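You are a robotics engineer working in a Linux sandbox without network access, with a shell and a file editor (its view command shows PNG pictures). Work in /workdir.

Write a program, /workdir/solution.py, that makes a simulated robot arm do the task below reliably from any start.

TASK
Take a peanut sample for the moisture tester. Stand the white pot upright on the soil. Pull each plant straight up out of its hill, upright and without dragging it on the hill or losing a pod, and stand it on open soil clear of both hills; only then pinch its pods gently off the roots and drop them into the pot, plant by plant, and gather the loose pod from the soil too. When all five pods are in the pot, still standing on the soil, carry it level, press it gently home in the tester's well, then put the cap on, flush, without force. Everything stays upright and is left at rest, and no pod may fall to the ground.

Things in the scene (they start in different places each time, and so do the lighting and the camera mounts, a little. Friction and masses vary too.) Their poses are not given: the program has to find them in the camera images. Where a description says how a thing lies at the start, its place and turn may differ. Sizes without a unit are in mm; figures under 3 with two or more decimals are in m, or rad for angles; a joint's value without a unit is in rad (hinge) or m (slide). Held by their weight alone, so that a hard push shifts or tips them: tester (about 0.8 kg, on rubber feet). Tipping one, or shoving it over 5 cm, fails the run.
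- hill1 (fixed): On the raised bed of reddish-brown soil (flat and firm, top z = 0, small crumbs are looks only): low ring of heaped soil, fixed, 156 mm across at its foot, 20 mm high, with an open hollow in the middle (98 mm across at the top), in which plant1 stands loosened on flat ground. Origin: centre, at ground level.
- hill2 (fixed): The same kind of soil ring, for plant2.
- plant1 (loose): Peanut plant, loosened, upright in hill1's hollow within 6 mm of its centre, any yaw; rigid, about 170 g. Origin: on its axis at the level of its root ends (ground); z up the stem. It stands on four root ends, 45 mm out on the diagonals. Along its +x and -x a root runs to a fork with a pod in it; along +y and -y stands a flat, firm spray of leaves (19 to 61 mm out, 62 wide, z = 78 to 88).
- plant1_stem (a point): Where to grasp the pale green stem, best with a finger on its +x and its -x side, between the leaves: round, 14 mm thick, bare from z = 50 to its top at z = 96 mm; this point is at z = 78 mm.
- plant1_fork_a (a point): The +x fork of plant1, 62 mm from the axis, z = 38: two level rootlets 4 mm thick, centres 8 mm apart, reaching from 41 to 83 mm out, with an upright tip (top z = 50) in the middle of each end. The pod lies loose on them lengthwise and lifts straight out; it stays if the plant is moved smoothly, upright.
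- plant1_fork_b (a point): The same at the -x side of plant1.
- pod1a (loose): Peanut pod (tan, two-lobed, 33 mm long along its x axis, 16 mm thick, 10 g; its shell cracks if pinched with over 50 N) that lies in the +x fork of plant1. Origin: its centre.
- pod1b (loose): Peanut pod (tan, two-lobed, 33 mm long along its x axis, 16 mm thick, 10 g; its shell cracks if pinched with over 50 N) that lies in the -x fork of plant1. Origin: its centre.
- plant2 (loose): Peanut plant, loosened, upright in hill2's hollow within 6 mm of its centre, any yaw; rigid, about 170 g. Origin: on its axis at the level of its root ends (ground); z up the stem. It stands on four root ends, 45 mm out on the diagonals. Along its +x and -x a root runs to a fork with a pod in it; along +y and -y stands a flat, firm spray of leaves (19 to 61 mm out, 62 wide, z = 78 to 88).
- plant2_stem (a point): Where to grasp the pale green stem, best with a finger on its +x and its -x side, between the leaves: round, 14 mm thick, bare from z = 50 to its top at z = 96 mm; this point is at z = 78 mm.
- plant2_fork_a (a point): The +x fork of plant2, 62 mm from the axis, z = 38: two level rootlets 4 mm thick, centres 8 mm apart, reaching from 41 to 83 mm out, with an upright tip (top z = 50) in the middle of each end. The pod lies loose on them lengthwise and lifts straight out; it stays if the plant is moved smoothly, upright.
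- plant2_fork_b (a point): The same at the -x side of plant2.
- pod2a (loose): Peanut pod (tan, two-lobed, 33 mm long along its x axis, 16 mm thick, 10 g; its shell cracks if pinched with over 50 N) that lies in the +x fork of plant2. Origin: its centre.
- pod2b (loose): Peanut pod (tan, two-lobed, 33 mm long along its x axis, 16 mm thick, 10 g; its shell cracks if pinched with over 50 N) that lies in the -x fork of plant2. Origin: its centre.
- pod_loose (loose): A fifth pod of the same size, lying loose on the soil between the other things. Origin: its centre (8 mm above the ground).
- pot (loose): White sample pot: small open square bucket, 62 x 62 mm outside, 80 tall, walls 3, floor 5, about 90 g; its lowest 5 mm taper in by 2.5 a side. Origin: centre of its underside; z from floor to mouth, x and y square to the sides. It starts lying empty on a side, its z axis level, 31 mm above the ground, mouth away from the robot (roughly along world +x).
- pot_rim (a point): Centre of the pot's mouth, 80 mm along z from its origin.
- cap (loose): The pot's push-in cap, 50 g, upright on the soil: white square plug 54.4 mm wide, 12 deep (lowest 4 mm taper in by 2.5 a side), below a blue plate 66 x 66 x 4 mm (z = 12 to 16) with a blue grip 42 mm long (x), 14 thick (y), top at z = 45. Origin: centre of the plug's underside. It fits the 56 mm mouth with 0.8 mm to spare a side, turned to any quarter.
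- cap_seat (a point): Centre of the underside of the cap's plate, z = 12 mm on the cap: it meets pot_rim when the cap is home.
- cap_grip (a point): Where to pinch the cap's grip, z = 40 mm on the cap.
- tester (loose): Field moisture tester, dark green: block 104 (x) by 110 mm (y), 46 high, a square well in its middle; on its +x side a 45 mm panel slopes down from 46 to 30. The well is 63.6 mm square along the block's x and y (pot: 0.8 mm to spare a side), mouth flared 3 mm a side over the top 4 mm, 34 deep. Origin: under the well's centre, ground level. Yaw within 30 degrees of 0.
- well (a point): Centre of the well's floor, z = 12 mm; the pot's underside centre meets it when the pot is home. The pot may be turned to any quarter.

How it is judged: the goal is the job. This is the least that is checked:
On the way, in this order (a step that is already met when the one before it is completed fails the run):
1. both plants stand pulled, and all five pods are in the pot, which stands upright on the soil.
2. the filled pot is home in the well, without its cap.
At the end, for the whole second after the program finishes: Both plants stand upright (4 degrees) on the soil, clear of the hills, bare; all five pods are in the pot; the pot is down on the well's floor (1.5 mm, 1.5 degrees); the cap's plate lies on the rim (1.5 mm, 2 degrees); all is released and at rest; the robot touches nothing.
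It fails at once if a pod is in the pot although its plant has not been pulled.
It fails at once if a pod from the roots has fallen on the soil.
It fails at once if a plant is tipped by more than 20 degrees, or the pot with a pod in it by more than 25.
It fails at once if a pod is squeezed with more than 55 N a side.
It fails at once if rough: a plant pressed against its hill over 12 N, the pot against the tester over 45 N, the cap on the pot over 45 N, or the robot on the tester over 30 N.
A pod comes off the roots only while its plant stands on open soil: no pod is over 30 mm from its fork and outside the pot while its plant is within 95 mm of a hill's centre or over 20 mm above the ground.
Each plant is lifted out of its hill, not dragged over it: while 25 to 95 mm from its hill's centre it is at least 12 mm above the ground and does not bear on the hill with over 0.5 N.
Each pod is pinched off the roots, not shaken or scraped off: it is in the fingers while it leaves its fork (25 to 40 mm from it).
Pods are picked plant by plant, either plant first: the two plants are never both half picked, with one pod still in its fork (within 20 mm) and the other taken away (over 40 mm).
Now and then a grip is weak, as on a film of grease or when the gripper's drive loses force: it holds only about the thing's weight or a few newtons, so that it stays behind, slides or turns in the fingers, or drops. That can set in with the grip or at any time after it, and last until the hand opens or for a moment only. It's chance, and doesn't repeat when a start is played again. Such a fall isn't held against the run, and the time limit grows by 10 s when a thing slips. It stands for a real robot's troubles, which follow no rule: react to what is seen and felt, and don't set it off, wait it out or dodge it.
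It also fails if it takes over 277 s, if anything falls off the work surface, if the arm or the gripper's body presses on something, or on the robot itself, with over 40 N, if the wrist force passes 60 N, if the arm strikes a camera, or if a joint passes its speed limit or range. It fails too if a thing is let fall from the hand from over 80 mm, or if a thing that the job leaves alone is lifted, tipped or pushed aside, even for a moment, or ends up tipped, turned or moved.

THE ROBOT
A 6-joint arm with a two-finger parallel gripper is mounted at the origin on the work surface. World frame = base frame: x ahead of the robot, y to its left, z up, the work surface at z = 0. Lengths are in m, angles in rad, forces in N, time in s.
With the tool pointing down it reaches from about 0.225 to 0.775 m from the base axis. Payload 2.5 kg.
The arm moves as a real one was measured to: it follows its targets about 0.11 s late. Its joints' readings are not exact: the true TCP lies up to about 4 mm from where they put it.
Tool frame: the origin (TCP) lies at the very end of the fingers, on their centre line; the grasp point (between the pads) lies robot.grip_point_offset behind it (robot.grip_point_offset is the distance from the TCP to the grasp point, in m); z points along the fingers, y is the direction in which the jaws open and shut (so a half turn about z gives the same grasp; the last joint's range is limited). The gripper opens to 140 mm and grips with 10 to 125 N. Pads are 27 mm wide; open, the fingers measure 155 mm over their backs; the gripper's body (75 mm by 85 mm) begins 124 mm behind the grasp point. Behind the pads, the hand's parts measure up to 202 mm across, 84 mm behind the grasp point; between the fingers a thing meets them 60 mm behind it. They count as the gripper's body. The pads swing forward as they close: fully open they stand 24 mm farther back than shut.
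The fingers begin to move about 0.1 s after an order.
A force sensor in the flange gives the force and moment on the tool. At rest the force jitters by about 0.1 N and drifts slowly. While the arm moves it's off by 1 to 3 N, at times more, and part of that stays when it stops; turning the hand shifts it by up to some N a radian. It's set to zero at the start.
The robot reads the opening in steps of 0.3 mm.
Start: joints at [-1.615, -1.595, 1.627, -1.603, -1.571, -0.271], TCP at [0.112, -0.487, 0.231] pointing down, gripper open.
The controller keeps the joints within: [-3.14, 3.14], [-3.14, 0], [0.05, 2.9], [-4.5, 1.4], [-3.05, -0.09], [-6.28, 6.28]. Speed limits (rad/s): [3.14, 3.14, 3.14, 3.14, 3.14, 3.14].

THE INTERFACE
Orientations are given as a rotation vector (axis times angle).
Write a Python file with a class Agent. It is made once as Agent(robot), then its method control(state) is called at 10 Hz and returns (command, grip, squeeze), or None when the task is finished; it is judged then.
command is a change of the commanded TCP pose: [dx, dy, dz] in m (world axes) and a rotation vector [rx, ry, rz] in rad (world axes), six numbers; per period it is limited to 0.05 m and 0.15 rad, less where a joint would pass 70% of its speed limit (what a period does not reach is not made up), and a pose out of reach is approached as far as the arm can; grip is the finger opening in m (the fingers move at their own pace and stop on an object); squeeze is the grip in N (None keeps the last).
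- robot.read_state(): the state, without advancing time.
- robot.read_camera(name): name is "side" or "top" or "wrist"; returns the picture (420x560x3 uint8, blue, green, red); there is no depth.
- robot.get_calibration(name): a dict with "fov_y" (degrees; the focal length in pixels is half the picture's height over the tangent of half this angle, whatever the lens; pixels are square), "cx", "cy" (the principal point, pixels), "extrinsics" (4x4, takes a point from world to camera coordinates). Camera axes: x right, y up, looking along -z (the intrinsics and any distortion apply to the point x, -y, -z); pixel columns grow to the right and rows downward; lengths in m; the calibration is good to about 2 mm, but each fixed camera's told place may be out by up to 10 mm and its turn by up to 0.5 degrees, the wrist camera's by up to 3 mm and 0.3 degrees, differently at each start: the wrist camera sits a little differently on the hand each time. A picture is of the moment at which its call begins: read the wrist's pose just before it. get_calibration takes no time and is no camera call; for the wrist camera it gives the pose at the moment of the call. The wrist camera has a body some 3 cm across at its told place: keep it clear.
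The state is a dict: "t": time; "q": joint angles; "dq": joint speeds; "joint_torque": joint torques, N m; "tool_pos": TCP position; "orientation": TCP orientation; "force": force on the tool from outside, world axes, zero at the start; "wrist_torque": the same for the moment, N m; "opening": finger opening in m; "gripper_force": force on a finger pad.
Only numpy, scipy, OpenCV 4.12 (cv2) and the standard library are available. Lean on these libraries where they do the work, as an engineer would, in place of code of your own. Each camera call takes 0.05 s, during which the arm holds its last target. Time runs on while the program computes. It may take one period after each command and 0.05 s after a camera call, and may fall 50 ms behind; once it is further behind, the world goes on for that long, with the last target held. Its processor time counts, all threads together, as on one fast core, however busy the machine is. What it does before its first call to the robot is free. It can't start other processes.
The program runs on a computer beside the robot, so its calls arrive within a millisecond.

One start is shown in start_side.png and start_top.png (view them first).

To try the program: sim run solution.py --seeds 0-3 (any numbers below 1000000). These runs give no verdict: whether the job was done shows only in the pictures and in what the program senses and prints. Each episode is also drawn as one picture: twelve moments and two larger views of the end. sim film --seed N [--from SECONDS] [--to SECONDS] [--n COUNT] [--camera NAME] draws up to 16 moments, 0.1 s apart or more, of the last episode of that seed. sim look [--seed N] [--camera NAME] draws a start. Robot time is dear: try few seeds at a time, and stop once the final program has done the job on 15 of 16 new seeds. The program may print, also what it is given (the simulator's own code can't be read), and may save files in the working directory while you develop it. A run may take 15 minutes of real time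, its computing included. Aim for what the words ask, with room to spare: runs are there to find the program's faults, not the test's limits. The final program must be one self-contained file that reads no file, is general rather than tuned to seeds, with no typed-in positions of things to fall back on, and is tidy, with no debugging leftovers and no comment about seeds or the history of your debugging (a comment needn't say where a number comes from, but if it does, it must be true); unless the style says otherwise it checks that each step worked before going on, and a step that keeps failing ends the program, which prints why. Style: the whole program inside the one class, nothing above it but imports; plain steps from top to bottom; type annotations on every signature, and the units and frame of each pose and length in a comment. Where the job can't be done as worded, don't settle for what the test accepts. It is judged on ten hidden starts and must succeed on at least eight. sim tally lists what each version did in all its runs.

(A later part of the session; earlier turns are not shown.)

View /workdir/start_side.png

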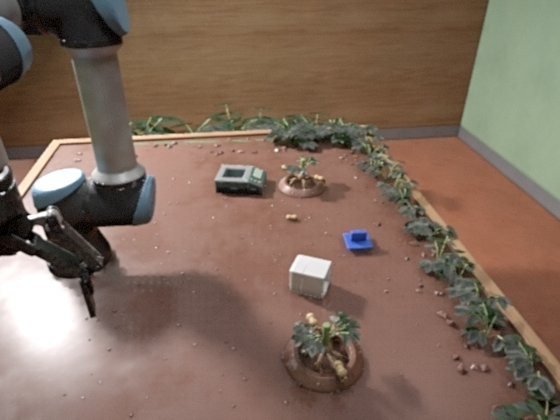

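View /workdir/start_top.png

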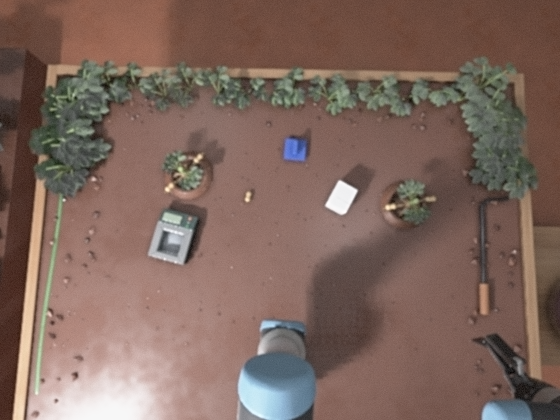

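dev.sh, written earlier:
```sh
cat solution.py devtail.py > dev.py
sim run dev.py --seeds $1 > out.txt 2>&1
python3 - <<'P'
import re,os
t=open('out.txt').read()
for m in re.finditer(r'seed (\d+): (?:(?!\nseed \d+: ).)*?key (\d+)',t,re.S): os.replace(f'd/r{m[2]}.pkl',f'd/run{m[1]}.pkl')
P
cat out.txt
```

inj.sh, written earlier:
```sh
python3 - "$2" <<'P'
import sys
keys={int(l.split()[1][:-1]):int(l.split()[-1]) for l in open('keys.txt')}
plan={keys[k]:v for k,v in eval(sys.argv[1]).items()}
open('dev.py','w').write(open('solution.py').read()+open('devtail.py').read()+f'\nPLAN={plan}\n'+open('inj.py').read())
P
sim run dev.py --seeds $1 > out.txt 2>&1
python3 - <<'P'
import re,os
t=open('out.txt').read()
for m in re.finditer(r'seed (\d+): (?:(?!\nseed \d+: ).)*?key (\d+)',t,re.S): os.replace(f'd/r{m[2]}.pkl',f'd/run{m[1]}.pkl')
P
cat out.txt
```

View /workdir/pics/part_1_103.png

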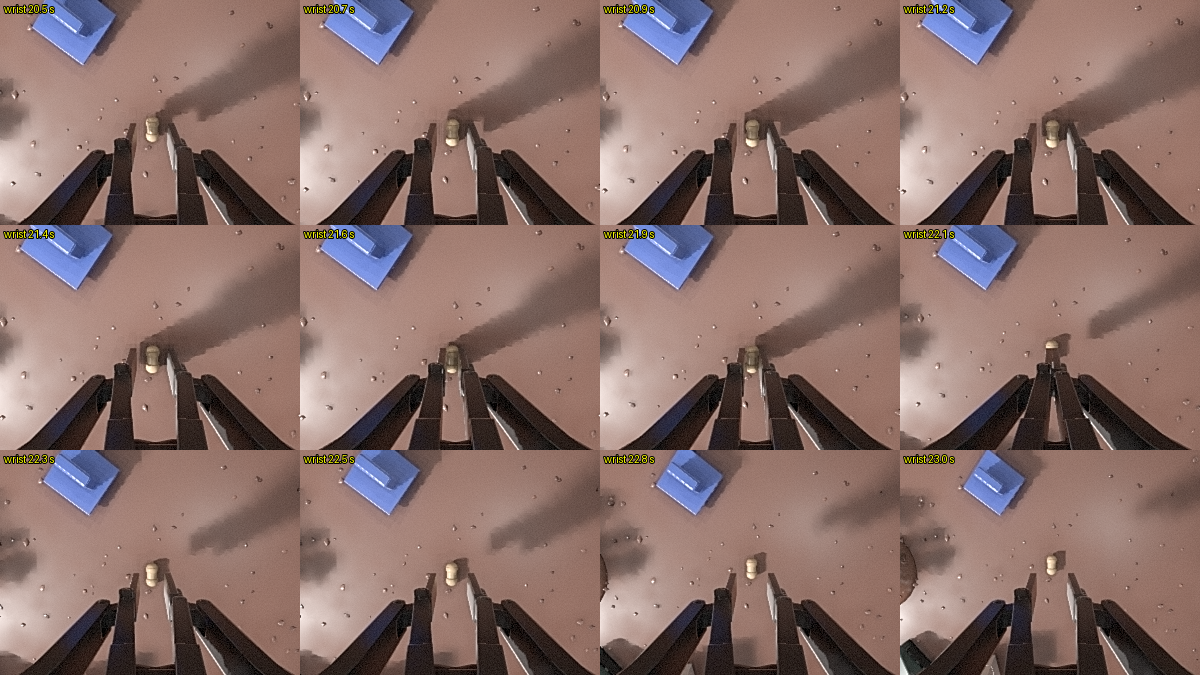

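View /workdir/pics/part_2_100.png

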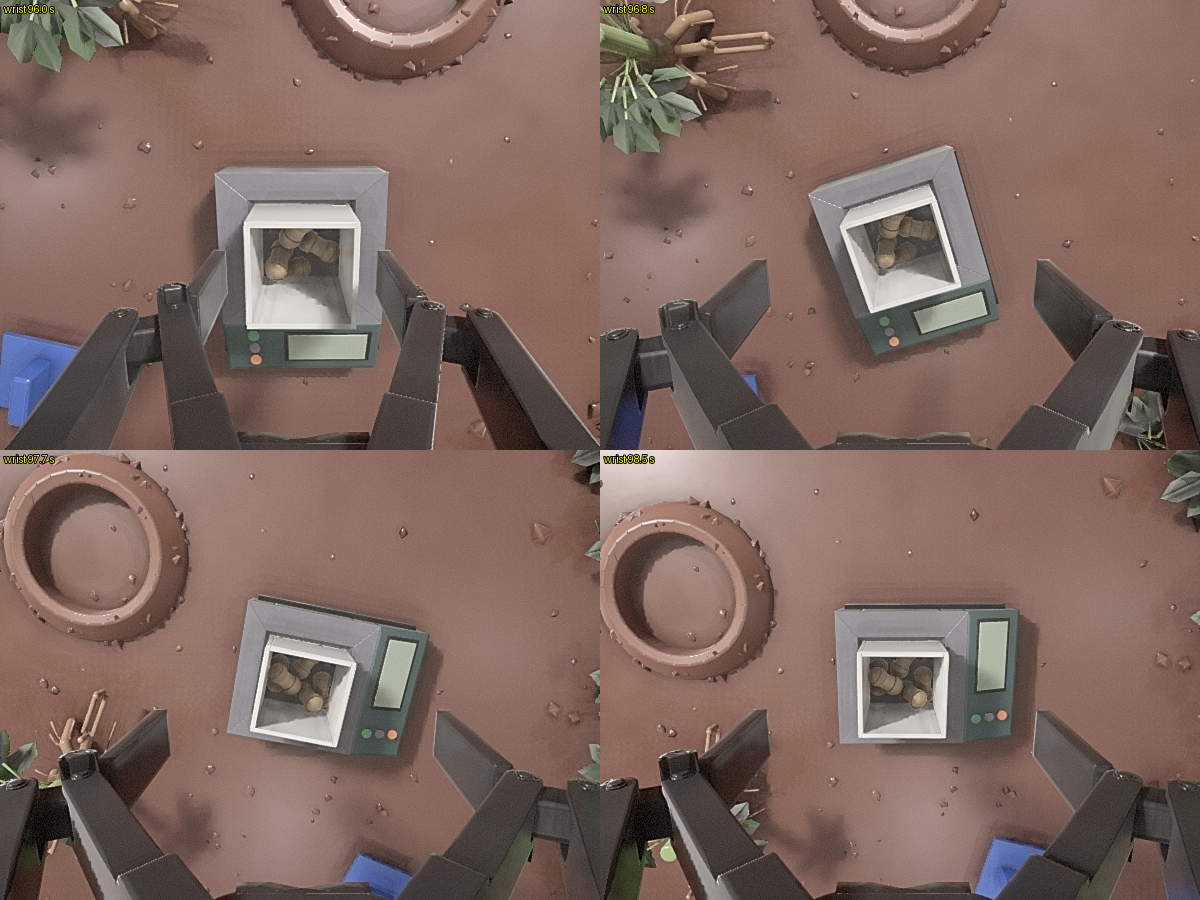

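```bash
cd /workdir && time sim run solution.py --seeds 104-107 2>&1 | tee f104.txt
```

```text
seed 104: stopped at 127.77 s: the force at the wrist passed 60 N (127.77 s, 2.67 s of it while the program computed)
  peaks (forces smoothed over 0.04 s; joint_speed as a share of its limit): {'wrist_N': 60.01, 'joint_speed': 0.41}
  printed:
      17.1 s  the pot stands upright
      27.1 s  pod 1 is in the pot
      45.5 s  plant1 stands on open soil
      55.7 s  pod 2 is in the pot
      65.8 s  pod 3 is in the pot
      79.8 s  plant2 stands on open soil
      87.9 s  pod 4 is in the pot
      95.0 s  pod 5 is in the pot
     100.0 s  pot has slipped in the fingers; putting it down to start again
     117.9 s  pot has slipped in the fingers; putting it down to start again
     125.8 s  pot has slipped in the fingers; putting it down to start again
seed 105: ran (154.8 s, 2.6 s of it while the program computed)
  peaks (forces smoothed over 0.04 s; joint_speed as a share of its limit): {'wrist_N': 16.36, 'joint_speed': 0.5}
  printed:
      14.8 s  the pot stands upright
      24.4 s  pod 1 is in the pot
      38.8 s  plant2 stands on open soil
      48.7 s  pod 2 is in the pot
      57.8 s  pod 3 is in the pot
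      73.3 s  plant1 stands on open soil
      81.7 s  pod 4 is in the pot
      88.7 s  pod 5 is in the pot
      90.9 s  the filled pot has fallen over
      91.5 s  the pot stands upright
     102.1 s  the grip on pot has gone weak; putting it down to start again
     123.2 s  pot catches on the way in; putting it down to start again
     138.7 s  the pot is home in the well
     153.4 s  the cap is on
     153.4 s  done: five pods in the capped pot, home in the tester
seed 106: ran (127.02 s, 3.67 s of it while the program computed)
  peaks (forces smoothed over 0.04 s; joint_speed as a share of its limit): {'wrist_N': 9.81, 'joint_speed': 0.41}
  printed:
      19.0 s  the pot stands upright
      23.9 s  pod has left the fingers
      32.9 s  pod 1 is in the pot
      52.0 s  plant1 stands on open soil
      61.1 s  pod 2 is in the pot
      69.5 s  pod 3 is in the pot
      82.4 s  plant2 stands on open soil
      90.9 s  pod 4 is in the pot
      97.5 s  pod 5 is in the pot
     111.4 s  the pot is home in the well
     125.7 s  the cap is on
     125.7 s  done: five pods in the capped pot, home in the tester
seed 107: ran (119.94 s, 2.34 s of it while the program computed)
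  peaks (forces smoothed over 0.04 s; joint_speed as a share of its limit): {'wrist_N': 11.48, 'joint_speed': 0.54}
  printed:
      15.3 s  the pot stands upright
      24.0 s  pod 1 is in the pot
      41.7 s  plant1 stands on open soil
      51.5 s  pod 2 is in the pot
      61.0 s  pod 3 is in the pot
      74.9 s  plant2 stands on open soil
      83.7 s  pod 4 is in the pot
      91.6 s  pod 5 is in the pot
     104.2 s  the pot is home in the well
     118.6 s  the cap is on
     118.6 s  done: five pods in the capped pot, home in the tester
seed 104 drawn, picture: /workdir/pics/film_74_104.png
seed 105 drawn, picture: /workdir/pics/film_74_105.png
seed 106 drawn, picture: /workdir/pics/film_74_106.png
seed 107 drawn, picture: /workdir/pics/film_74_107.png
4 run

real	9m10.108s
user	0m0.074s
sys	0m0.034s
```

```bash
cd /workdir && sim film --seed 104 --from 96 --to 112 --n 16 --camera wrist; sim film --seed 104 --from 113 --to 127.7 --n 16 --camera wrist; sim film --seed 105 --from 88 --to 104 --n 16 --camera wrist;  sim film --seed 105 --from 108 --to 128 --n 16 --camera wrist
```

```text
picture: /workdir/pics/part_3_104.png
picture: /workdir/pics/part_4_104.png
picture: /workdir/pics/part_5_105.png
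picture: /workdir/pics/part_6_105.png
```

View /workdir/pics/part_3_104.png

View /workdir/pics/part_4_104.png

View /workdir/pics/part_5_105.png

View /workdir/pics/part_6_105.png

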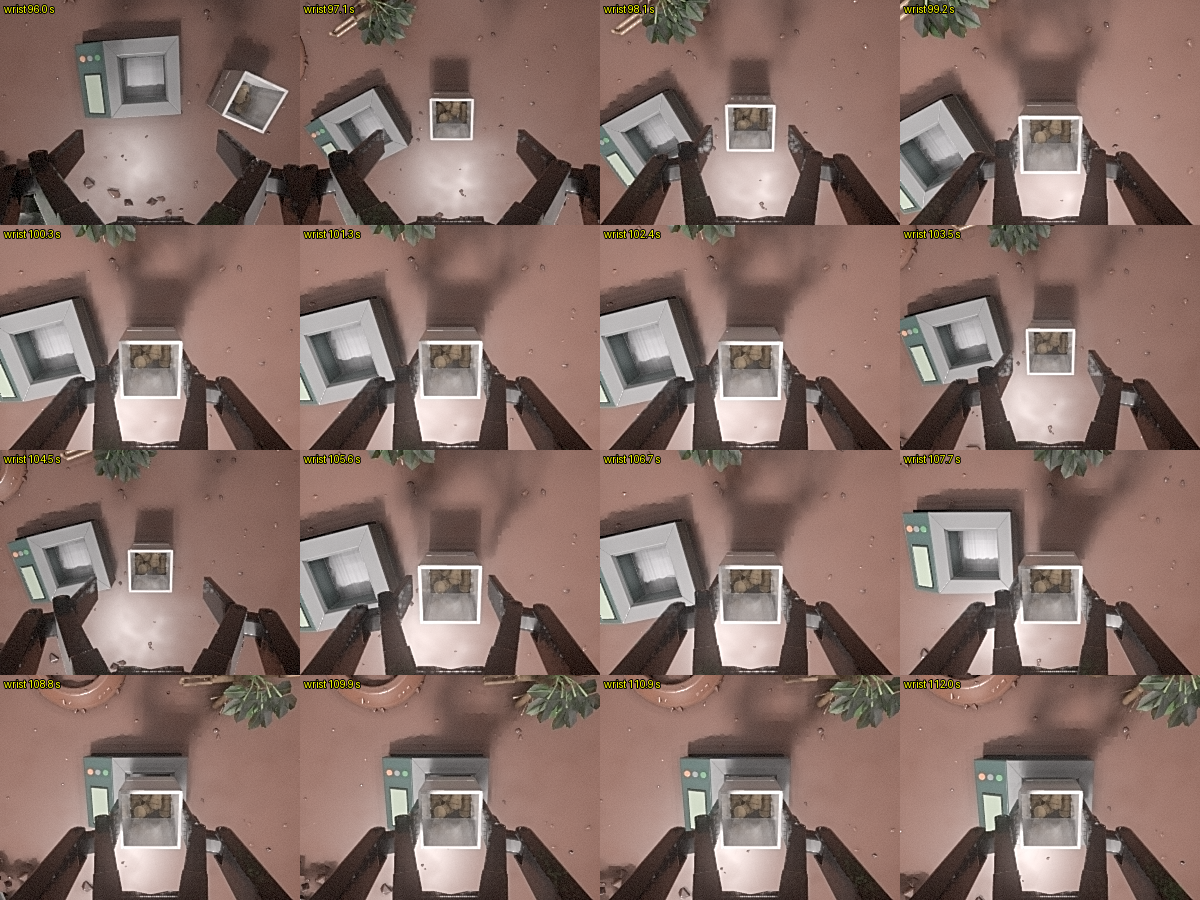

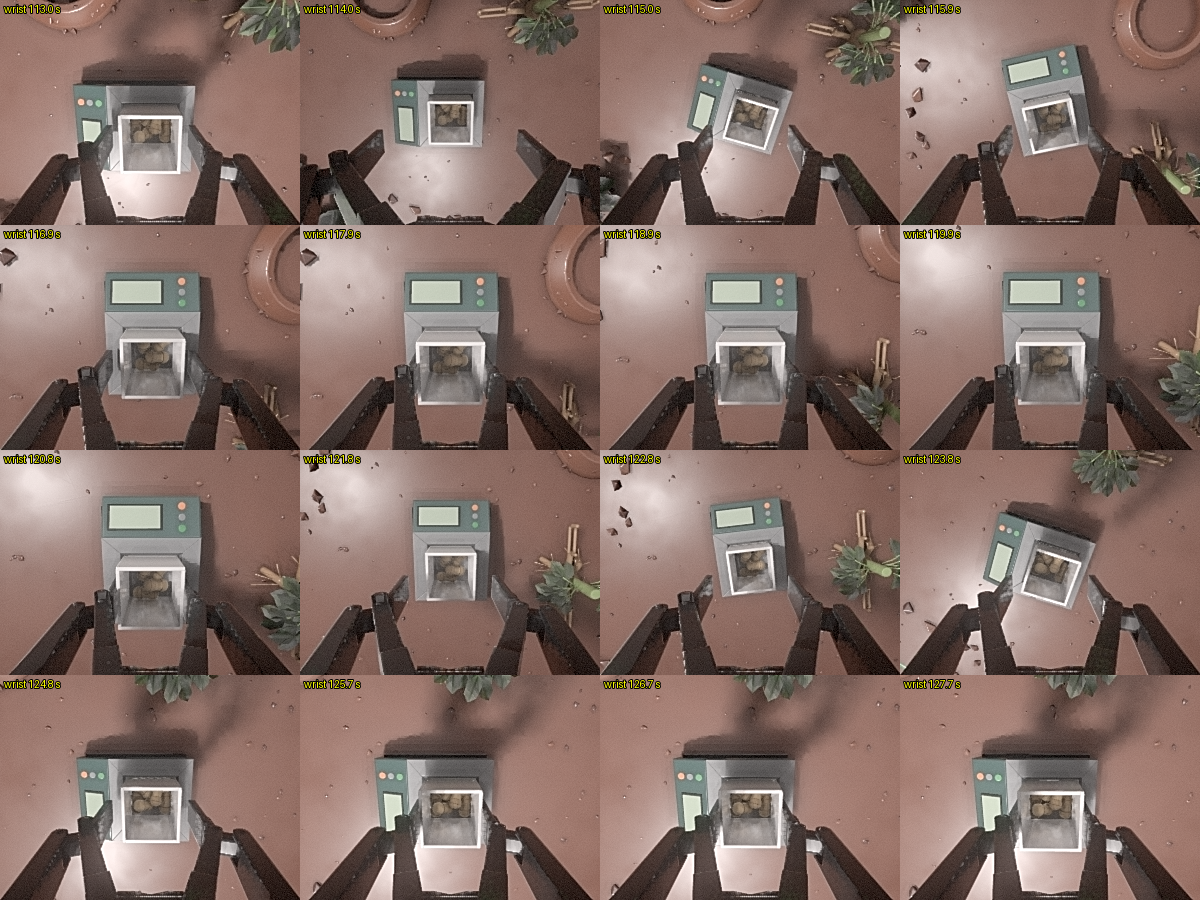

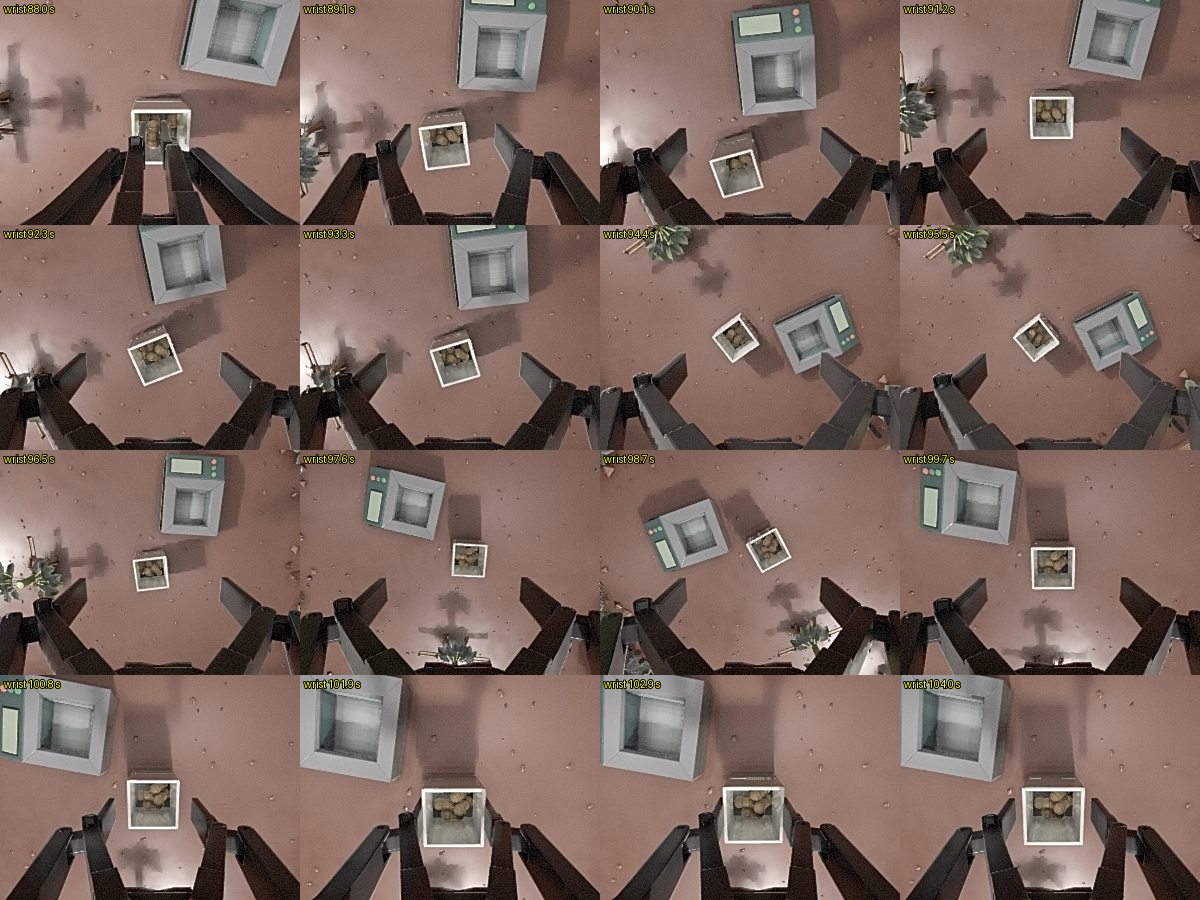

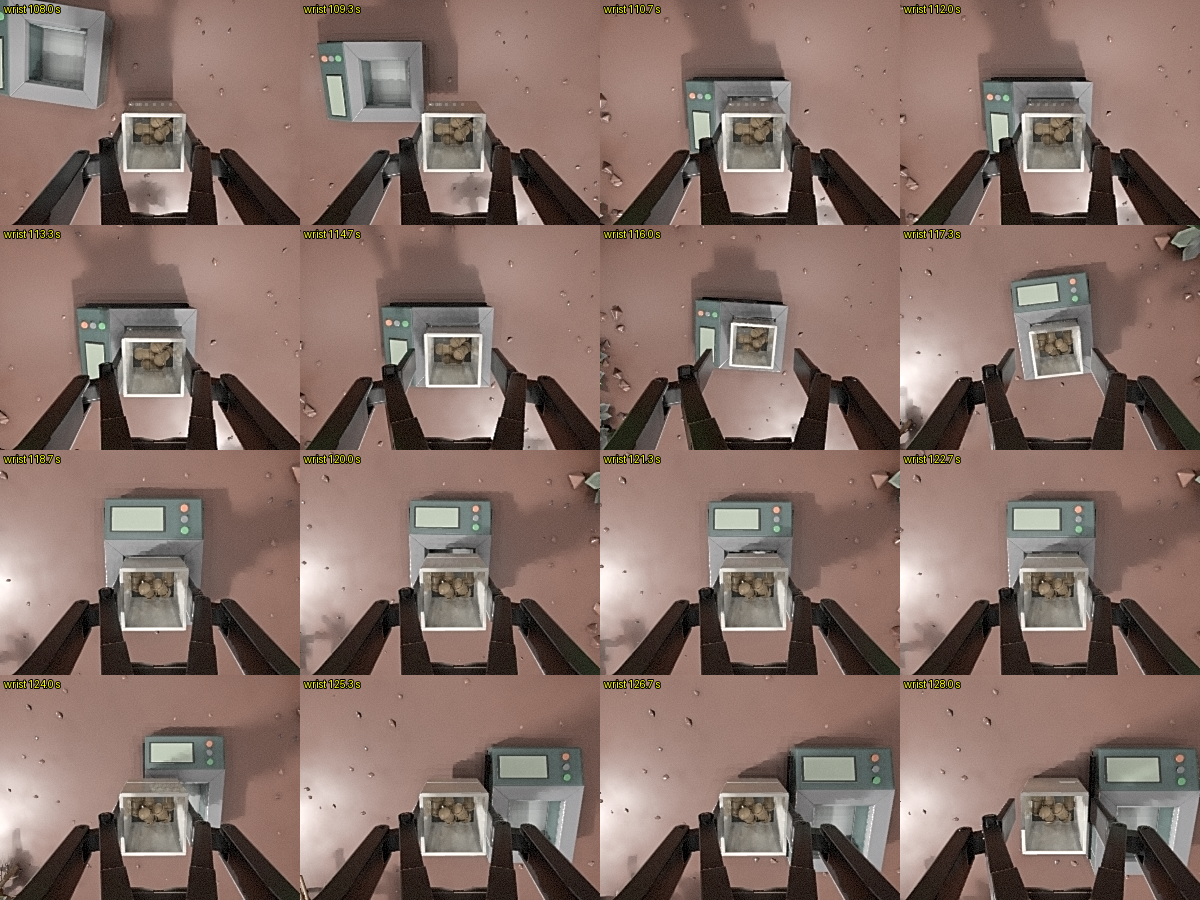

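```bash
cd /workdir && cat inj.sh; ls; ls -la d | head -60; cat show.py re_.py; cat injtail.py 2>/dev/null
```

```text
python3 - "$2" <<'P'
import sys
keys={int(l.split()[1][:-1]):int(l.split()[-1]) for l in open('keys.txt')}
plan={keys[k]:v for k,v in eval(sys.argv[1]).items()}
open('dev.py','w').write(open('solution.py').read()+open('devtail.py').read()+f'\nPLAN={plan}\n'+open('inj.py').read())
P
sim run dev.py --seeds $1 > out.txt 2>&1
python3 - <<'P'
import re,os
t=open('out.txt').read()
for m in re.finditer(r'seed (\d+): (?:(?!\nseed \d+: ).)*?key (\d+)',t,re.S): os.replace(f'd/r{m[2]}.pkl',f'd/run{m[1]}.pkl')
P
cat out.txt
ba.py
d
dev.py
dev.sh
devtail.py
ed.py
f100.txt
f104.txt
inj.py
inj.sh
keys.txt
load.py
m.png
m0.png
m1.png
off.py
ortho.py
out.txt
pics
pl.py
probe.py
probe2.py
proto.py
re_.py
show.py
solution.py
start_side.png
start_top.png
summ.py
tidy.py
tr.py
v1.py
v2.py
total 635696
drwxr-xr-x 2 agent agent     4096 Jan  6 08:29 .
drwxr-xr-x 4 agent agent     4096 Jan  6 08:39 ..
-rw-r--r-- 1 agent agent 10812337 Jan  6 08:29 run0.pkl
-rw-r--r-- 1 agent agent 47039271 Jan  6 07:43 run1.pkl
-rw-r--r-- 1 agent agent 11694530 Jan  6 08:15 run10.pkl
-rw-r--r-- 1 agent agent 11003982 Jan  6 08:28 run11.pkl
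-rw-r--r-- 1 agent agent  4154814 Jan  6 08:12 run12.pkl
-rw-r--r-- 1 agent agent  6041624 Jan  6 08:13 run13.pkl
-rw-r--r-- 1 agent agent  6139265 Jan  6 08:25 run14.pkl
-rw-r--r-- 1 agent agent  5945425 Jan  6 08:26 run15.pkl
-rw-r--r-- 1 agent agent 56846042 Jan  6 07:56 run2.pkl
-rw-r--r-- 1 agent agent 54009101 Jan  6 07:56 run3.pkl
-rw-r--r-- 1 agent agent 61222731 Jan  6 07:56 run4.pkl
-rw-r--r-- 1 agent agent 56889290 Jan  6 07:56 run5.pkl
-rw-r--r-- 1 agent agent 67108864 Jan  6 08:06 run6.pkl
-rw-r--r-- 1 agent agent 67108864 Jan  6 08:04 run7.pkl
-rw-r--r-- 1 agent agent 38101479 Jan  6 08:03 run8.pkl
-rw-r--r-- 1 agent agent 67108864 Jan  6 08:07 run9.pkl
-rw-r--r-- 1 agent agent  2823992 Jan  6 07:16 s0.pkl
-rw-r--r-- 1 agent agent  2823992 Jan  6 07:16 s1.pkl
-rw-r--r-- 1 agent agent  2823992 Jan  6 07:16 s10.pkl
-rw-r--r-- 1 agent agent  2823992 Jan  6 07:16 s11.pkl
-rw-r--r-- 1 agent agent  2823992 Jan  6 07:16 s12.pkl
-rw-r--r-- 1 agent agent  2823992 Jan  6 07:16 s13.pkl
-rw-r--r-- 1 agent agent  2823992 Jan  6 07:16 s14.pkl
-rw-r--r-- 1 agent agent  2823992 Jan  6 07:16 s15.pkl
-rw-r--r-- 1 agent agent  2823992 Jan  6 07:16 s2.pkl
-rw-r--r-- 1 agent agent  2823992 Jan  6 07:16 s3.pkl
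-rw-r--r-- 1 agent agent  2823992 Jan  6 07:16 s4.pkl
-rw-r--r-- 1 agent agent  2823992 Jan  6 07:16 s5.pkl
-rw-r--r-- 1 agent agent  2823992 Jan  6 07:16 s6.pkl
-rw-r--r-- 1 agent agent  2823992 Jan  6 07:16 s7.pkl
-rw-r--r-- 1 agent agent  2823992 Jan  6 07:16 s8.pkl
-rw-r--r-- 1 agent agent  2823992 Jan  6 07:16 s9.pkl
-rw-r--r-- 1 agent agent 17215899 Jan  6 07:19 w11670462.pkl
-rw-r--r-- 1 agent agent 17215899 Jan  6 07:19 w11898583.pkl
import pickle,sys,cv2,numpy as np
V,L,T=__import__('load').load(sys.argv[1])
if len(sys.argv)==2: print('\n'.join(T));sys.exit()
ids=eval('list('+sys.argv[2]+')');zoom=float(sys.argv[3]) if len(sys.argv)>3 else 1;I=[]
for i in ids:
    v=V[i];im=cv2.resize(v['picture'],None,fx=zoom,fy=zoom,interpolation=cv2.INTER_CUBIC)
    if v['fits']:
        f=max(v['fits'],key=lambda f:f[1])
        for p in f[0]: cv2.circle(im,tuple(np.int32(np.clip((p+.5)*zoom,-9,9999))),int(zoom>1.5),(0,0,255) if 'cap' not in f[2] else (0,255,0),-1)
    h,w=im.shape[:2];im=im[h//2-210:h//2+210,w//2-280:w//2+280].copy()
    cv2.putText(im,f"{i} t={v['t']:.1f}",(5,20),0,.7,(255,255,0),2);I.append(im)
while len(I)%3:I.append(I[0]*0)
cv2.imwrite('m.png',np.vstack([np.hstack(I[i:i+3]) for i in range(0,len(I),3)]))
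import numpy as np,cv2,solution
from types import SimpleNamespace as NS
from load import load
np.set_printoptions(precision=1,suppress=True,linewidth=200)
exec(open('solution.py').read()+open('devtail.py').read())
def get(run,i,cache={}):
    if run not in cache: cache[run]=load(run)
    r=cache[run][0][i];a=Agent(NS(grip_point_offset=.0188));a.state={'t':r['t']};a.scene=dict(r['scene']);a.soundings=list(r['soundings']);a.note=print
    v=NS(**r);v.ycc=cv2.cvtColor(v.picture,cv2.COLOR_BGR2YCrCb).astype('f4');v.rec={'fits':[]}
    def look(*x,**k):
        return v
        yield
    a.look=look;a.hand=np.r_[v.tool[:3,3],np.arctan2(v.tool[1,0],v.tool[0,0]),0];return a,v
def go(g):
    try:
        while True: next(g)
    except StopIteration as e: return e.value
```

```bash
cd /workdir && cat inj.py; cat > short.py <<'P'

Base2 = Agent
class Agent(Base2):
    def job(self):
        self.sent = self.tool_pose(self.state)
        self.hand = np.r_[self.sent[:3, 3], np.arctan2(self.sent[1, 0], self.sent[0, 0]), 0.0]
        self.survey()
        yield from self.calibrate_camera()
        yield from self.stand_pot()
        yield from self.load_tester()
        yield from self.cap_pot()
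P
sed 's/devtail.py >/devtail.py short.py >/' dev.sh > shortdev.sh; sh shortdev.sh 104-105
```

```text

Dev = Agent
class Agent(Dev):
    """PLAN[key] = list of (kind, nth grasp, trigger, delay, duration, grease)"""
    def __init__(s, r):
        super().__init__(r); s.cnt={}; s.arm=None; s.act=None
    def grasp(s, name, *a, **k):
        yield from super().grasp(name, *a, **k)
        kind=name.rstrip('12'); s.cnt[kind]=s.cnt.get(kind,0)+1; s.arm=None
        for p in PLAN.get(s.key,[]):
            if p[:2]==(kind,s.cnt[kind]): s.arm=(p,s.hand.copy(),s.held.width)
    def control(s, st):
        if s.act and s.act[0][4] and s.grip==0:
            st=dict(st,gripper_force=20.)
        out=super().control(st)
        if out is None: return None
        if s.arm and s.held:
            p,h0,w=s.arm; d=np.linalg.norm(s.hand[:2]-h0[:2]); up=s.hand[2]-h0[2]; dp=abs(s.hand[4]-h0[4])
            dt=np.linalg.norm(s.hand[:2]-s.scene['tester'][:2,3]); dpot=np.linalg.norm(s.hand[:2]-s.scene['pot'][:2,3])
            if eval(p[2]): s.act=(p,w,st['t']); s.arm=None; s.say(f'INJECT {p}')
        if s.act:
            p,w,t=s.act
            if s.grip>0 or st['t']>t+p[3]: s.act=None
            else: out=(out[0], w+(0.0035 if p[0]=='pod' else 0.0014), out[2])
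        return out
    def pick_plant(s, n):
        if 'nopick' not in PLAN.get(s.key,[]): yield from super().pick_plant(n)
    def gather_pod(s, n):
        if 'nopick' not in PLAN.get(s.key,[]): yield from super().gather_pod(n)
    def pull_plant(s, *n):
        if 'nopull' not in PLAN.get(s.key,[]): yield from super().pull_plant(*n)
    def load_tester(s):
        if 'noload' in PLAN.get(s.key,[]): raise s.Failure('end of test')
        yield from super().load_tester()
seed 104: ran (56.9 s, 1.3 s of it while the program computed)
  peaks (forces smoothed over 0.04 s; joint_speed as a share of its limit): {'wrist_N': 26.59, 'joint_speed': 0.41}
  printed:
    key 11680935
      16.7 s  the pot stands upright
      22.8 s  pot has slipped in the fingers; putting it down to start again
      29.7 s  pot has slipped in the fingers; putting it down to start again
      55.4 s  stopped: the pot does not go home in the well
    views 36 cam 19 real 184
seed 105: ran (57.66 s, 0.91 s of it while the program computed)
  peaks (forces smoothed over 0.04 s; joint_speed as a share of its limit): {'wrist_N': 45.02, 'joint_speed': 0.5}
  printed:
    key 11452039
      14.5 s  the pot stands upright
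      32.1 s  pot has slipped in the fingers; putting it down to start again
      56.1 s  stopped: the pot does not go home in the well
    views 35 cam 27 real 201
seed 104 drawn, picture: /workdir/pics/film_76_104.png
seed 105 drawn, picture: /workdir/pics/film_76_105.png
2 run
```

```bash
cd /workdir && python3 show.py 104; python3 show.py 105
```

```text
   0.0 view 0
   0.0    locate plant 0.54 [ 545. -375.    0.] -50
   0.0    locate plant 0.51 [590. 213.   0.] 50
   0.0    locate tester 0.54 [425. 375.   0.] 15
   0.0    locate cap 0.76 [635.   3.   0.] -10
   0.0    locate lying pot 0.72 [ 452. -174.    0.] -10
   0.0    locate pod 0.78 [458.  24.   0.] -70
   0.0 view 1
   0.0    fit fingertip q=0.97 tool [-1.1 -1.5 -1.6] yaw -0.0 z [  0.   0. 100.]
   0.7 view 2
   0.7    fit fingertip q=1.00 tool [-1.  -1.5 -1.8] yaw -0.0 z [  0.  -0. 100.]
   1.0 view 3
   1.0    fit fingertip q=1.00 tool [-1.  -1.5 -2. ] yaw -0.0 z [ -0.  -0. 100.]
   3.0 view 4
   3.0    locate lying pot 0.94 [ 462. -182.    0.] -12
   3.0    fit pot q=0.98  [ 421.4 -174.8   29.2] yaw -11.5 z [ 98. -20.   0.]
   6.2 view 5
   6.2    fit pot q=0.81 tool [-34.8  -0.9   8.4] yaw 179.7 z [ 81.9  -0.4 -57.4]
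   6.2    grasp pot 61.7 F 20.3
   6.9 view 6
   6.9    fit pot q=0.72 tool [-34.7  -0.8   8.3] yaw 179.6 z [ 81.9  -0.6 -57.4]
   7.8 view 7
   7.8    fit pot q=0.76 tool [-35.3  -1.9   9.3] yaw -179.8 z [ 81.9   0.3 -57.4]
   8.7 view 8
   8.7    fit pot q=1.00 tool [-32.7   0.1   4.8] yaw 179.6 z [ 81.9  -0.5 -57.4]
   9.6 view 9
   9.6    fit pot q=1.00 tool [-32.5   0.1   4.5] yaw 179.7 z [ 81.9  -0.5 -57.4]
  10.4 view 10
  10.4    fit pot q=0.92 tool [-32.3   0.1   4. ] yaw 179.6 z [ 81.9  -0.5 -57.4]
  11.2 view 11
  11.2    fit pot q=0.94 tool [-32.4  -0.    4.5] yaw 179.8 z [ 81.9  -0.3 -57.4]
  13.4    feel to 21.4 at 27.1 True maxF [1.3 1.1 4.3]
  16.7 view 12
  16.7    locate lying pot 0.17 [282.4 344.7  -2.1] -0
  16.7    locate pot 0.75 [289.4 360.7  -2.1] 80
  16.7    fit pot q=0.43  [240.8 356.7   8.6] yaw -8.4 z [ 98.9 -14.5   0. ]
  16.7    fit pot q=0.43  [319.8 345.    5.9] yaw 171.6 z [-98.9  14.6   0. ]
  16.7    fit pot q=0.84  [290.1 359.9   0. ] yaw 81.5 z [  0.   0. 100.]
  16.7 ## the pot stands upright
  17.9 view 13
  17.9    locate tester 0.76 [435.  369.   -2.1] 19
  17.9    fit tester q=1.00  [436.5 369.2  -3.4] yaw 18.8 z [  0.   0. 100.]
  19.2 view 14
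  19.2    locate lying pot 0.17 [282.1 345.9  -2.4] -12
  19.2    locate pot 0.77 [290.1 359.9  -2.4] 80
  19.2    fit pot q=0.44  [240.9 357.    8.1] yaw -8.8 z [ 98.8 -15.3   0. ]
  19.2    fit pot q=0.41  [320.  346.1   5.2] yaw 171.1 z [-98.8  15.4   0. ]
  19.2    fit pot q=0.75  [290.  359.9  -0.1] yaw 81.5 z [  0.   0. 100.]
  22.4 view 15
  22.4    fit pot q=0.84 tool [ 0.6 -0.  44.7] yaw 0.1 z [  -0.    0. -100.]
  22.4    grasp pot 61.4 F 21.4
  22.8 view 16
  22.8    fit pot q=0.78 tool [-0.8  0.5 53.1] yaw 0.1 z [  -0.    0. -100.]
  22.8 ## pot has slipped in the fingers; putting it down to start again
  23.1 view 17
  23.1    fit pot q=0.87 tool [ 0.5  0.  45. ] yaw 0.1 z [  -0.    0. -100.]
  24.6    feel to 36.5 at 43.1 True maxF [0.4 1.4 6.3]
  26.2 view 18
  26.2    locate lying pot 0.11 [305.8 361.4  -2.4] -90
  26.2    locate pot 0.73 [289.8 359.4  -2.4] 80
  26.2    fit pot q=0.63  [304.4 413.1 -12. ] yaw -97.2 z [-12.5 -99.2   0. ]
  26.2    fit pot q=0.27  [301.9 333.5 -15.6] yaw 89.8 z [  0.4 100.    0. ]
  26.2    fit pot q=0.75  [292.5 365.1 -16.5] yaw 81.6 z [  0.   0. 100.]
  28.0 view 19
  28.0    fit pot q=0.75 tool [-2.2 -0.2 48.1] yaw 0.2 z [  -0.    0. -100.]
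  28.0    grasp pot 61.7 F 21.1
  28.4 view 20
  28.4    fit pot q=0.76 tool [-4.3  0.4 51.7] yaw 0.1 z [  -0.    0. -100.]
  28.8 view 21
  28.8    fit pot q=0.76 tool [-4.2 -0.6 51.6] yaw 0.1 z [  -0.    0. -100.]
  29.3 view 22
  29.3    fit pot q=0.76 tool [-4.3  0.2 51.6] yaw 0.2 z [  -0.    0. -100.]
  29.7 view 23
  29.7    fit pot q=0.72 tool [ 2.3 -1.2 44.1] yaw -0.1 z [   0.    0. -100.]
  29.7 ## pot has slipped in the fingers; putting it down to start again
  30.1 view 24
  30.1    fit pot q=0.59 tool [-5.1 -1.  56.6] yaw 0.3 z [  -0.    0. -100.]
  32.3    feel to 47.6 at 47.6 False maxF [1.1 0.5 0.6]
  33.9 view 25
  33.9    locate lying pot 0.26 [364.8 440.7  -2.8] 36
  33.9    locate pot 0.61 [331.3 370.7  -2.5] 24
  33.9    fit pot q=0.08  [333.1 429.   28.5] yaw 26.7 z [89.3 44.9  0. ]
  33.9    fit pot q=0.10  [404.8 466.2  28.6] yaw -154.2 z [-90.  -43.6   0. ]
  33.9    fit pot q=0.95  [331.3 369.8  -0.3] yaw 25.3 z [  0.   0. 100.]
  35.8 view 26
  35.8    fit pot q=0.94 tool [-0.4  0.2 45.3] yaw 90.1 z [  -0.    0. -100.]
  35.8    grasp pot 61.4 F 21.4
  36.1 view 27
  36.1    fit pot q=0.94 tool [-0.3  0.2 45.2] yaw 90.0 z [  -0.    0. -100.]
  36.5 view 28
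  36.5    fit pot q=0.87 tool [-0.2  0.2 45. ] yaw 89.7 z [   0.    0. -100.]
  37.7 view 29
  37.7    fit pot q=0.86 tool [-0.1  0.  45.1] yaw 90.1 z [  -0.    0. -100.]
  39.5    feel to 79.7 at 79.7 False maxF [0.9 0.9 0.8]
  40.6    feel to 57.7 at 57.7 False maxF [0.5 1.4 1. ]
  41.5    feel to 48.7 at 54.8 True maxF [ 3.2  1.3 13. ]
  43.0 view 30
  43.0    locate lying pot -0.00 [366.5 301.2  -2.7] -18
  43.0    locate pot -0.01 [367.5 300.2  -2.7] 24
  43.0    locate pot 0.25 [435.  361.7  42.9] 20
  43.0    fit pot q=0.10  [327.7 310.6  39.7] yaw -16.0 z [ 96.1 -27.5   0. ]
  43.0    fit pot q=0.07  [403.5 288.4  33.5] yaw 166.5 z [-97.2  23.4   0. ]
  43.0    fit pot q=0.19  [364.7 301.8  -1.1] yaw 18.7 z [  0.   0. 100.]
  43.0    fit pot q=0.95  [433.9 371.   -4.2] yaw 18.8 z [  0.   0. 100.]
  43.0    fit pot q=0.65  [433.5 356.   46.5] yaw 18.9 z [  0.   0. 100.]
  46.4 view 31
  46.4    fit pot q=0.84 tool [-1.  -0.  36.6] yaw -0.9 z [   0.    0. -100.]
  46.4    grasp pot 61.7 F 29.6
  46.7 view 32
  46.7    fit pot q=0.89 tool [-1.5 -0.3 37. ] yaw -0.2 z [   0.    0. -100.]
  47.2 view 33
  47.2    fit pot q=0.93 tool [-1.8 -0.2 37.6] yaw -0.2 z [   0.    0. -100.]
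  47.6 view 34
  47.6    fit pot q=0.93 tool [-1.8 -0.2 37.7] yaw -0.2 z [   0.    0. -100.]
  49.5    feel to 72.2 at 72.2 False maxF [1.1 0.6 1. ]
  50.6    feel to 50.2 at 50.2 False maxF [1.3 2.3 1.2]
  52.4    feel to 41.2 at 41.2 False maxF [1.1 0.9 0.7]
  55.4 view 35
  55.4    locate lying pot -0.00 [366.5 299.2  -2.7] -66
  55.4    locate pot -0.01 [367.5 300.2  -2.7] 24
  55.4    locate pot 0.26 [435.  361.7  42.9] 20
  55.4    fit pot q=0.23  [356.4 336.2  51.7] yaw -71.8 z [ 31.3 -95.    0. ]
  55.4    fit pot q=0.25  [381.2 260.1  50.8] yaw 108.1 z [-31.1  95.1   0. ]
  55.4    fit pot q=0.23  [364.2 305.4   2.4] yaw 18.4 z [  0.   0. 100.]
  55.4    fit pot q=0.95  [433.7 370.8  -4.3] yaw 18.7 z [  0.   0. 100.]
  55.4    fit pot q=0.61  [433.1 356.9  45.6] yaw 18.7 z [  0.   0. 100.]
  55.4 ## stopped: the pot does not go home in the well
   0.0 view 0
   0.0    locate plant 0.55 [539. 150.   0.] 20
   0.0    locate plant 0.47 [422. 363.   0.] -40
   0.0    locate tester 0.54 [ 569. -348.    0.] -20
   0.0    locate cap 0.76 [698.  66.   0.] -40
   0.0    locate lying pot 0.69 [ 440. -246.    0.] -10
   0.0    locate pod 0.77 [473.  -9.   0.] 70
   0.0 view 1
   0.0    fit fingertip q=0.75 tool [ 0.4  1.7 -1.6] yaw 0.0 z [  0.   0. 100.]
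   0.7 view 2
   0.7    fit fingertip q=0.75 tool [ 0.7  1.7 -1.9] yaw -0.0 z [ -0.  -0. 100.]
   1.0 view 3
   1.0    fit fingertip q=0.88 tool [ 0.9  1.7 -2.1] yaw -0.0 z [ -0.  -0. 100.]
   2.8 view 4
   2.8    locate lying pot 0.95 [ 432. -264.    0.] -12
   2.8    fit pot q=0.94  [ 391.1 -255.1   28.7] yaw -12.7 z [ 97.6 -21.9   0. ]
   5.6 view 5
   5.6    fit pot q=0.77 tool [-35.   0.   8.] yaw 179.8 z [ 81.9  -0.2 -57.4]
   5.6    grasp pot 61.7 F 20.3
   6.3 view 6
   6.3    fit pot q=0.58 tool [-34.8   0.1   8. ] yaw 178.9 z [ 81.9  -1.6 -57.4]
   6.9 view 7
   6.9    fit pot q=0.83 tool [-36.1  -0.4  10. ] yaw 179.0 z [ 81.9  -1.4 -57.4]
   7.8 view 8
   7.8    fit pot q=0.99 tool [-33.1   0.4   4.8] yaw 179.4 z [ 81.9  -0.9 -57.4]
   8.6 view 9
   8.6    fit pot q=0.98 tool [-32.9   0.2   4.8] yaw 179.6 z [ 81.9  -0.6 -57.4]
   9.5 view 10
   9.5    fit pot q=0.96 tool [-32.9  -0.2   4.6] yaw 179.9 z [ 81.9  -0.2 -57.4]
  11.2    feel to 20.9 at 28.1 True maxF [0.6 0.7 3.8]
  14.5 view 11
  14.5    locate lying pot 0.20 [ 447.9 -292.    -1.1] -0
  14.5    locate pot 0.80 [ 450.4 -280.    -1.1] -0
  14.5    fit pot q=0.38  [ 401.9 -288.2    8.3] yaw -1.3 z [100.   -2.3   0. ]
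  14.5    fit pot q=0.40  [ 482.1 -289.1    6.2] yaw 178.9 z [-100.    2.    0.]
  14.5    fit pot q=0.78  [ 449.9 -279.9   -0.6] yaw -1.6 z [  0.   0. 100.]
  14.5 ## the pot stands upright
  15.6 view 12
  15.6    locate tester 0.78 [ 557.  -376.    -1.1] -12
  15.6    fit tester q=1.00  [ 558.9 -377.3   -4.7] yaw -11.8 z [  0.   0. 100.]
  16.8 view 13
  16.8    locate lying pot 0.20 [ 447.9 -291.9   -2. ] -0
  16.8    locate pot 0.81 [ 449.9 -279.9   -2. ] -0
  16.8    fit pot q=0.61  [ 400.7 -286.5    3.6] yaw -2.0 z [99.9 -3.4  0. ]
  16.8    fit pot q=0.66  [ 480.9 -287.5    1.5] yaw 177.9 z [-99.9   3.7   0. ]
  16.8    fit pot q=0.92  [ 449.6 -280.    -1.6] yaw -1.5 z [  0.   0. 100.]
  19.9 view 14
  19.9    fit pot q=0.64 tool [-1.   0.9 47.4] yaw 89.9 z [   0.    0. -100.]
  19.9    grasp pot 61.4 F 21.4
  20.5 view 15
  20.5    fit pot q=0.92 tool [ 0.3  0.1 45.2] yaw 89.9 z [   0.    0. -100.]
  21.0 view 16
  21.0    fit pot q=0.97 tool [ 0.3  0.  45. ] yaw 89.9 z [   0.    0. -100.]
  21.3 view 17
  21.3    fit pot q=0.95 tool [ 0.3  0.  45. ] yaw 90.0 z [  -0.    0. -100.]
  21.7 view 18
  21.7    fit pot q=0.93 tool [ 0.1  0.2 45.4] yaw 90.0 z [   0.    0. -100.]
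  23.0 view 19
  23.0    fit pot q=0.95 tool [ 0.2  0.  45.2] yaw 89.8 z [   0.    0. -100.]
  24.9    feel to 78.6 at 78.6 False maxF [1.5 0.8 0.5]
  26.0    feel to 56.6 at 56.6 False maxF [1.6 0.6 1.5]
  27.0    feel to 47.6 at 53.2 True maxF [1.7 2.5 8.9]
  28.5 view 20
  28.5    locate lying pot -1.00 [ 488.9 -447.3   -3.5] -90
  28.5    locate pot -1.00 [ 489.9 -446.3   -3.5] -0
  28.5    locate pot 0.34 [ 552.9 -383.3   42.3] 80
  28.5    fit pot q=0.08  [ 491.  -411.2   31.8] yaw -86.8 z [  5.6 -99.8   0. ]
  28.5    fit pot q=0.09  [ 495.1 -490.7   27. ] yaw 93.2 z [-5.5 99.8  0. ]
  28.5    fit pot q=0.15  [ 502.4 -451.6   -5.8] yaw 20.7 z [  0.   0. 100.]
  28.5    fit pot q=0.95  [ 561.7 -372.6   -4.3] yaw -11.9 z [  0.   0. 100.]
  28.5    fit pot q=0.70  [ 550.2 -387.    45.3] yaw 78.3 z [  0.   0. 100.]
  31.7 view 21
  31.7    fit pot q=0.30 tool [-0.9 -0.6 42.3] yaw -177.3 z [  -0.    0. -100.]
  31.7    grasp pot 61.7 F 24.8
  32.1 view 22
  32.1    fit pot q=0.89 tool [-1.2 -0.2 37.5] yaw -179.9 z [  -0.    0. -100.]
  32.1 ## pot has slipped in the fingers; putting it down to start again
  33.5 view 23
  33.5    fit pot q=0.84 tool [-0.7 -0.2 36.7] yaw -179.3 z [  -0.    0. -100.]
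  34.7    feel to 27.5 at 39.9 True maxF [10.7  5.3 20.6]
  36.3 view 24
  36.3    locate lying pot 0.30 [ 657.4 -269.7   -3.2] -12
  36.3    locate pot 0.37 [ 603.4 -278.2   -3.1] 76
  36.3    fit pot q=0.56  [ 618.2 -260.6   25.6] yaw -12.8 z [ 97.5 -22.2   0. ]
  36.3    fit pot q=0.53  [ 696.3 -278.5   26.2] yaw 167.3 z [-97.5  22.1   0. ]
  36.3    fit pot q=0.91  [ 607.8 -280.2    9.3] yaw 77.3 z [  0.   0. 100.]
  38.0 view 25
  38.0    fit pot q=0.77 tool [-2.3  1.2 48.4] yaw 89.7 z [   0.    0. -100.]
  38.0    grasp pot 61.4 F 20.8
  38.4 view 26
  38.4    fit pot q=0.92 tool [ 0.5 -0.1 43.8] yaw 89.9 z [   0.    0. -100.]
  38.8 view 27
  38.8    fit pot q=0.92 tool [-0.2  0.1 45.1] yaw 90.1 z [  -0.    0. -100.]
  40.0 view 28
  40.0    fit pot q=0.95 tool [ 0.2 -0.4 44.1] yaw 90.1 z [  -0.    0. -100.]
  42.0    feel to 77.4 at 77.4 False maxF [0.6 1.1 0.7]
  43.1    feel to 55.4 at 55.4 False maxF [0.9 1.5 1.1]
  44.9    feel to 46.4 at 46.4 False maxF [0.9 0.9 1.3]
  46.5 view 29
  46.5    locate lying pot -1.00 [ 488.9 -447.3   -3.5] -90
  46.5    locate pot -1.00 [ 489.9 -446.3   -3.5] -0
  46.5    locate pot 0.40 [ 572.4 -383.3   42.2] 76
  46.5    fit pot q=0.12  [ 488.9 -403.6   27.6] yaw -83.2 z [ 11.9 -99.3   0. ]
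  46.5    fit pot q=0.16  [ 494.2 -481.8   28.7] yaw 91.7 z [ -3. 100.   0.]
  46.5    fit pot q=0.12  [ 501.5 -437.2   17.7] yaw 7.1 z [  0.   0. 100.]
  46.5    fit pot q=0.96  [ 557.3 -374.2   -0.4] yaw -13.3 z [  0.   0. 100.]
  46.5    fit pot q=0.50  [ 572.  -381.8   40. ] yaw 77.1 z [  0.   0. 100.]
  48.4 view 30
  48.4    fit pot q=1.00 tool [-0.6 -0.1 45.9] yaw 179.5 z [   0.    0. -100.]
  48.4    grasp pot 61.4 F 21.6
  48.8 view 31
  48.8    fit pot q=1.00 tool [-0.8 -0.  46.3] yaw 179.1 z [   0.    0. -100.]
  49.2 view 32
  49.2    fit pot q=0.89 tool [-1.  -0.1 46.7] yaw 179.2 z [   0.    0. -100.]
  49.8 view 33
  49.8    fit pot q=0.86 tool [-1.  -0.3 46.7] yaw 179.6 z [   0.    0. -100.]
  51.6    feel to 80.0 at 80.0 False maxF [0.7 1.3 0.8]
  52.7    feel to 58.0 at 58.0 False maxF [1.4 0.7 0.9]
  54.5    feel to 49.0 at 49.0 False maxF [1.2 1.2 0.9]
  56.1 view 34
  56.1    locate lying pot -1.00 [ 488.9 -447.3   -3.5] -90
  56.1    locate pot -1.00 [ 489.9 -446.3   -3.5] -0
  56.1    locate pot 0.38 [ 575.4 -383.3   42.2] 76
  56.1    fit pot q=0.20  [ 497.6 -402.2   21.1] yaw -101.8 z [-20.4 -97.9   0. ]
  56.1    fit pot q=0.17  [ 482.1 -480.7   25.1] yaw 78.7 z [19.7 98.   0. ]
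  56.1    fit pot q=0.12  [ 500.1 -446.     2. ] yaw 5.0 z [  0.   0. 100.]
  56.1    fit pot q=0.98  [ 560.7 -374.2   -0.3] yaw -12.2 z [  0.   0. 100.]
  56.1    fit pot q=0.47  [ 575.9 -382.2   42.6] yaw 78.0 z [  0.   0. 100.]
  56.1 ## stopped: the pot does not go home in the well
```

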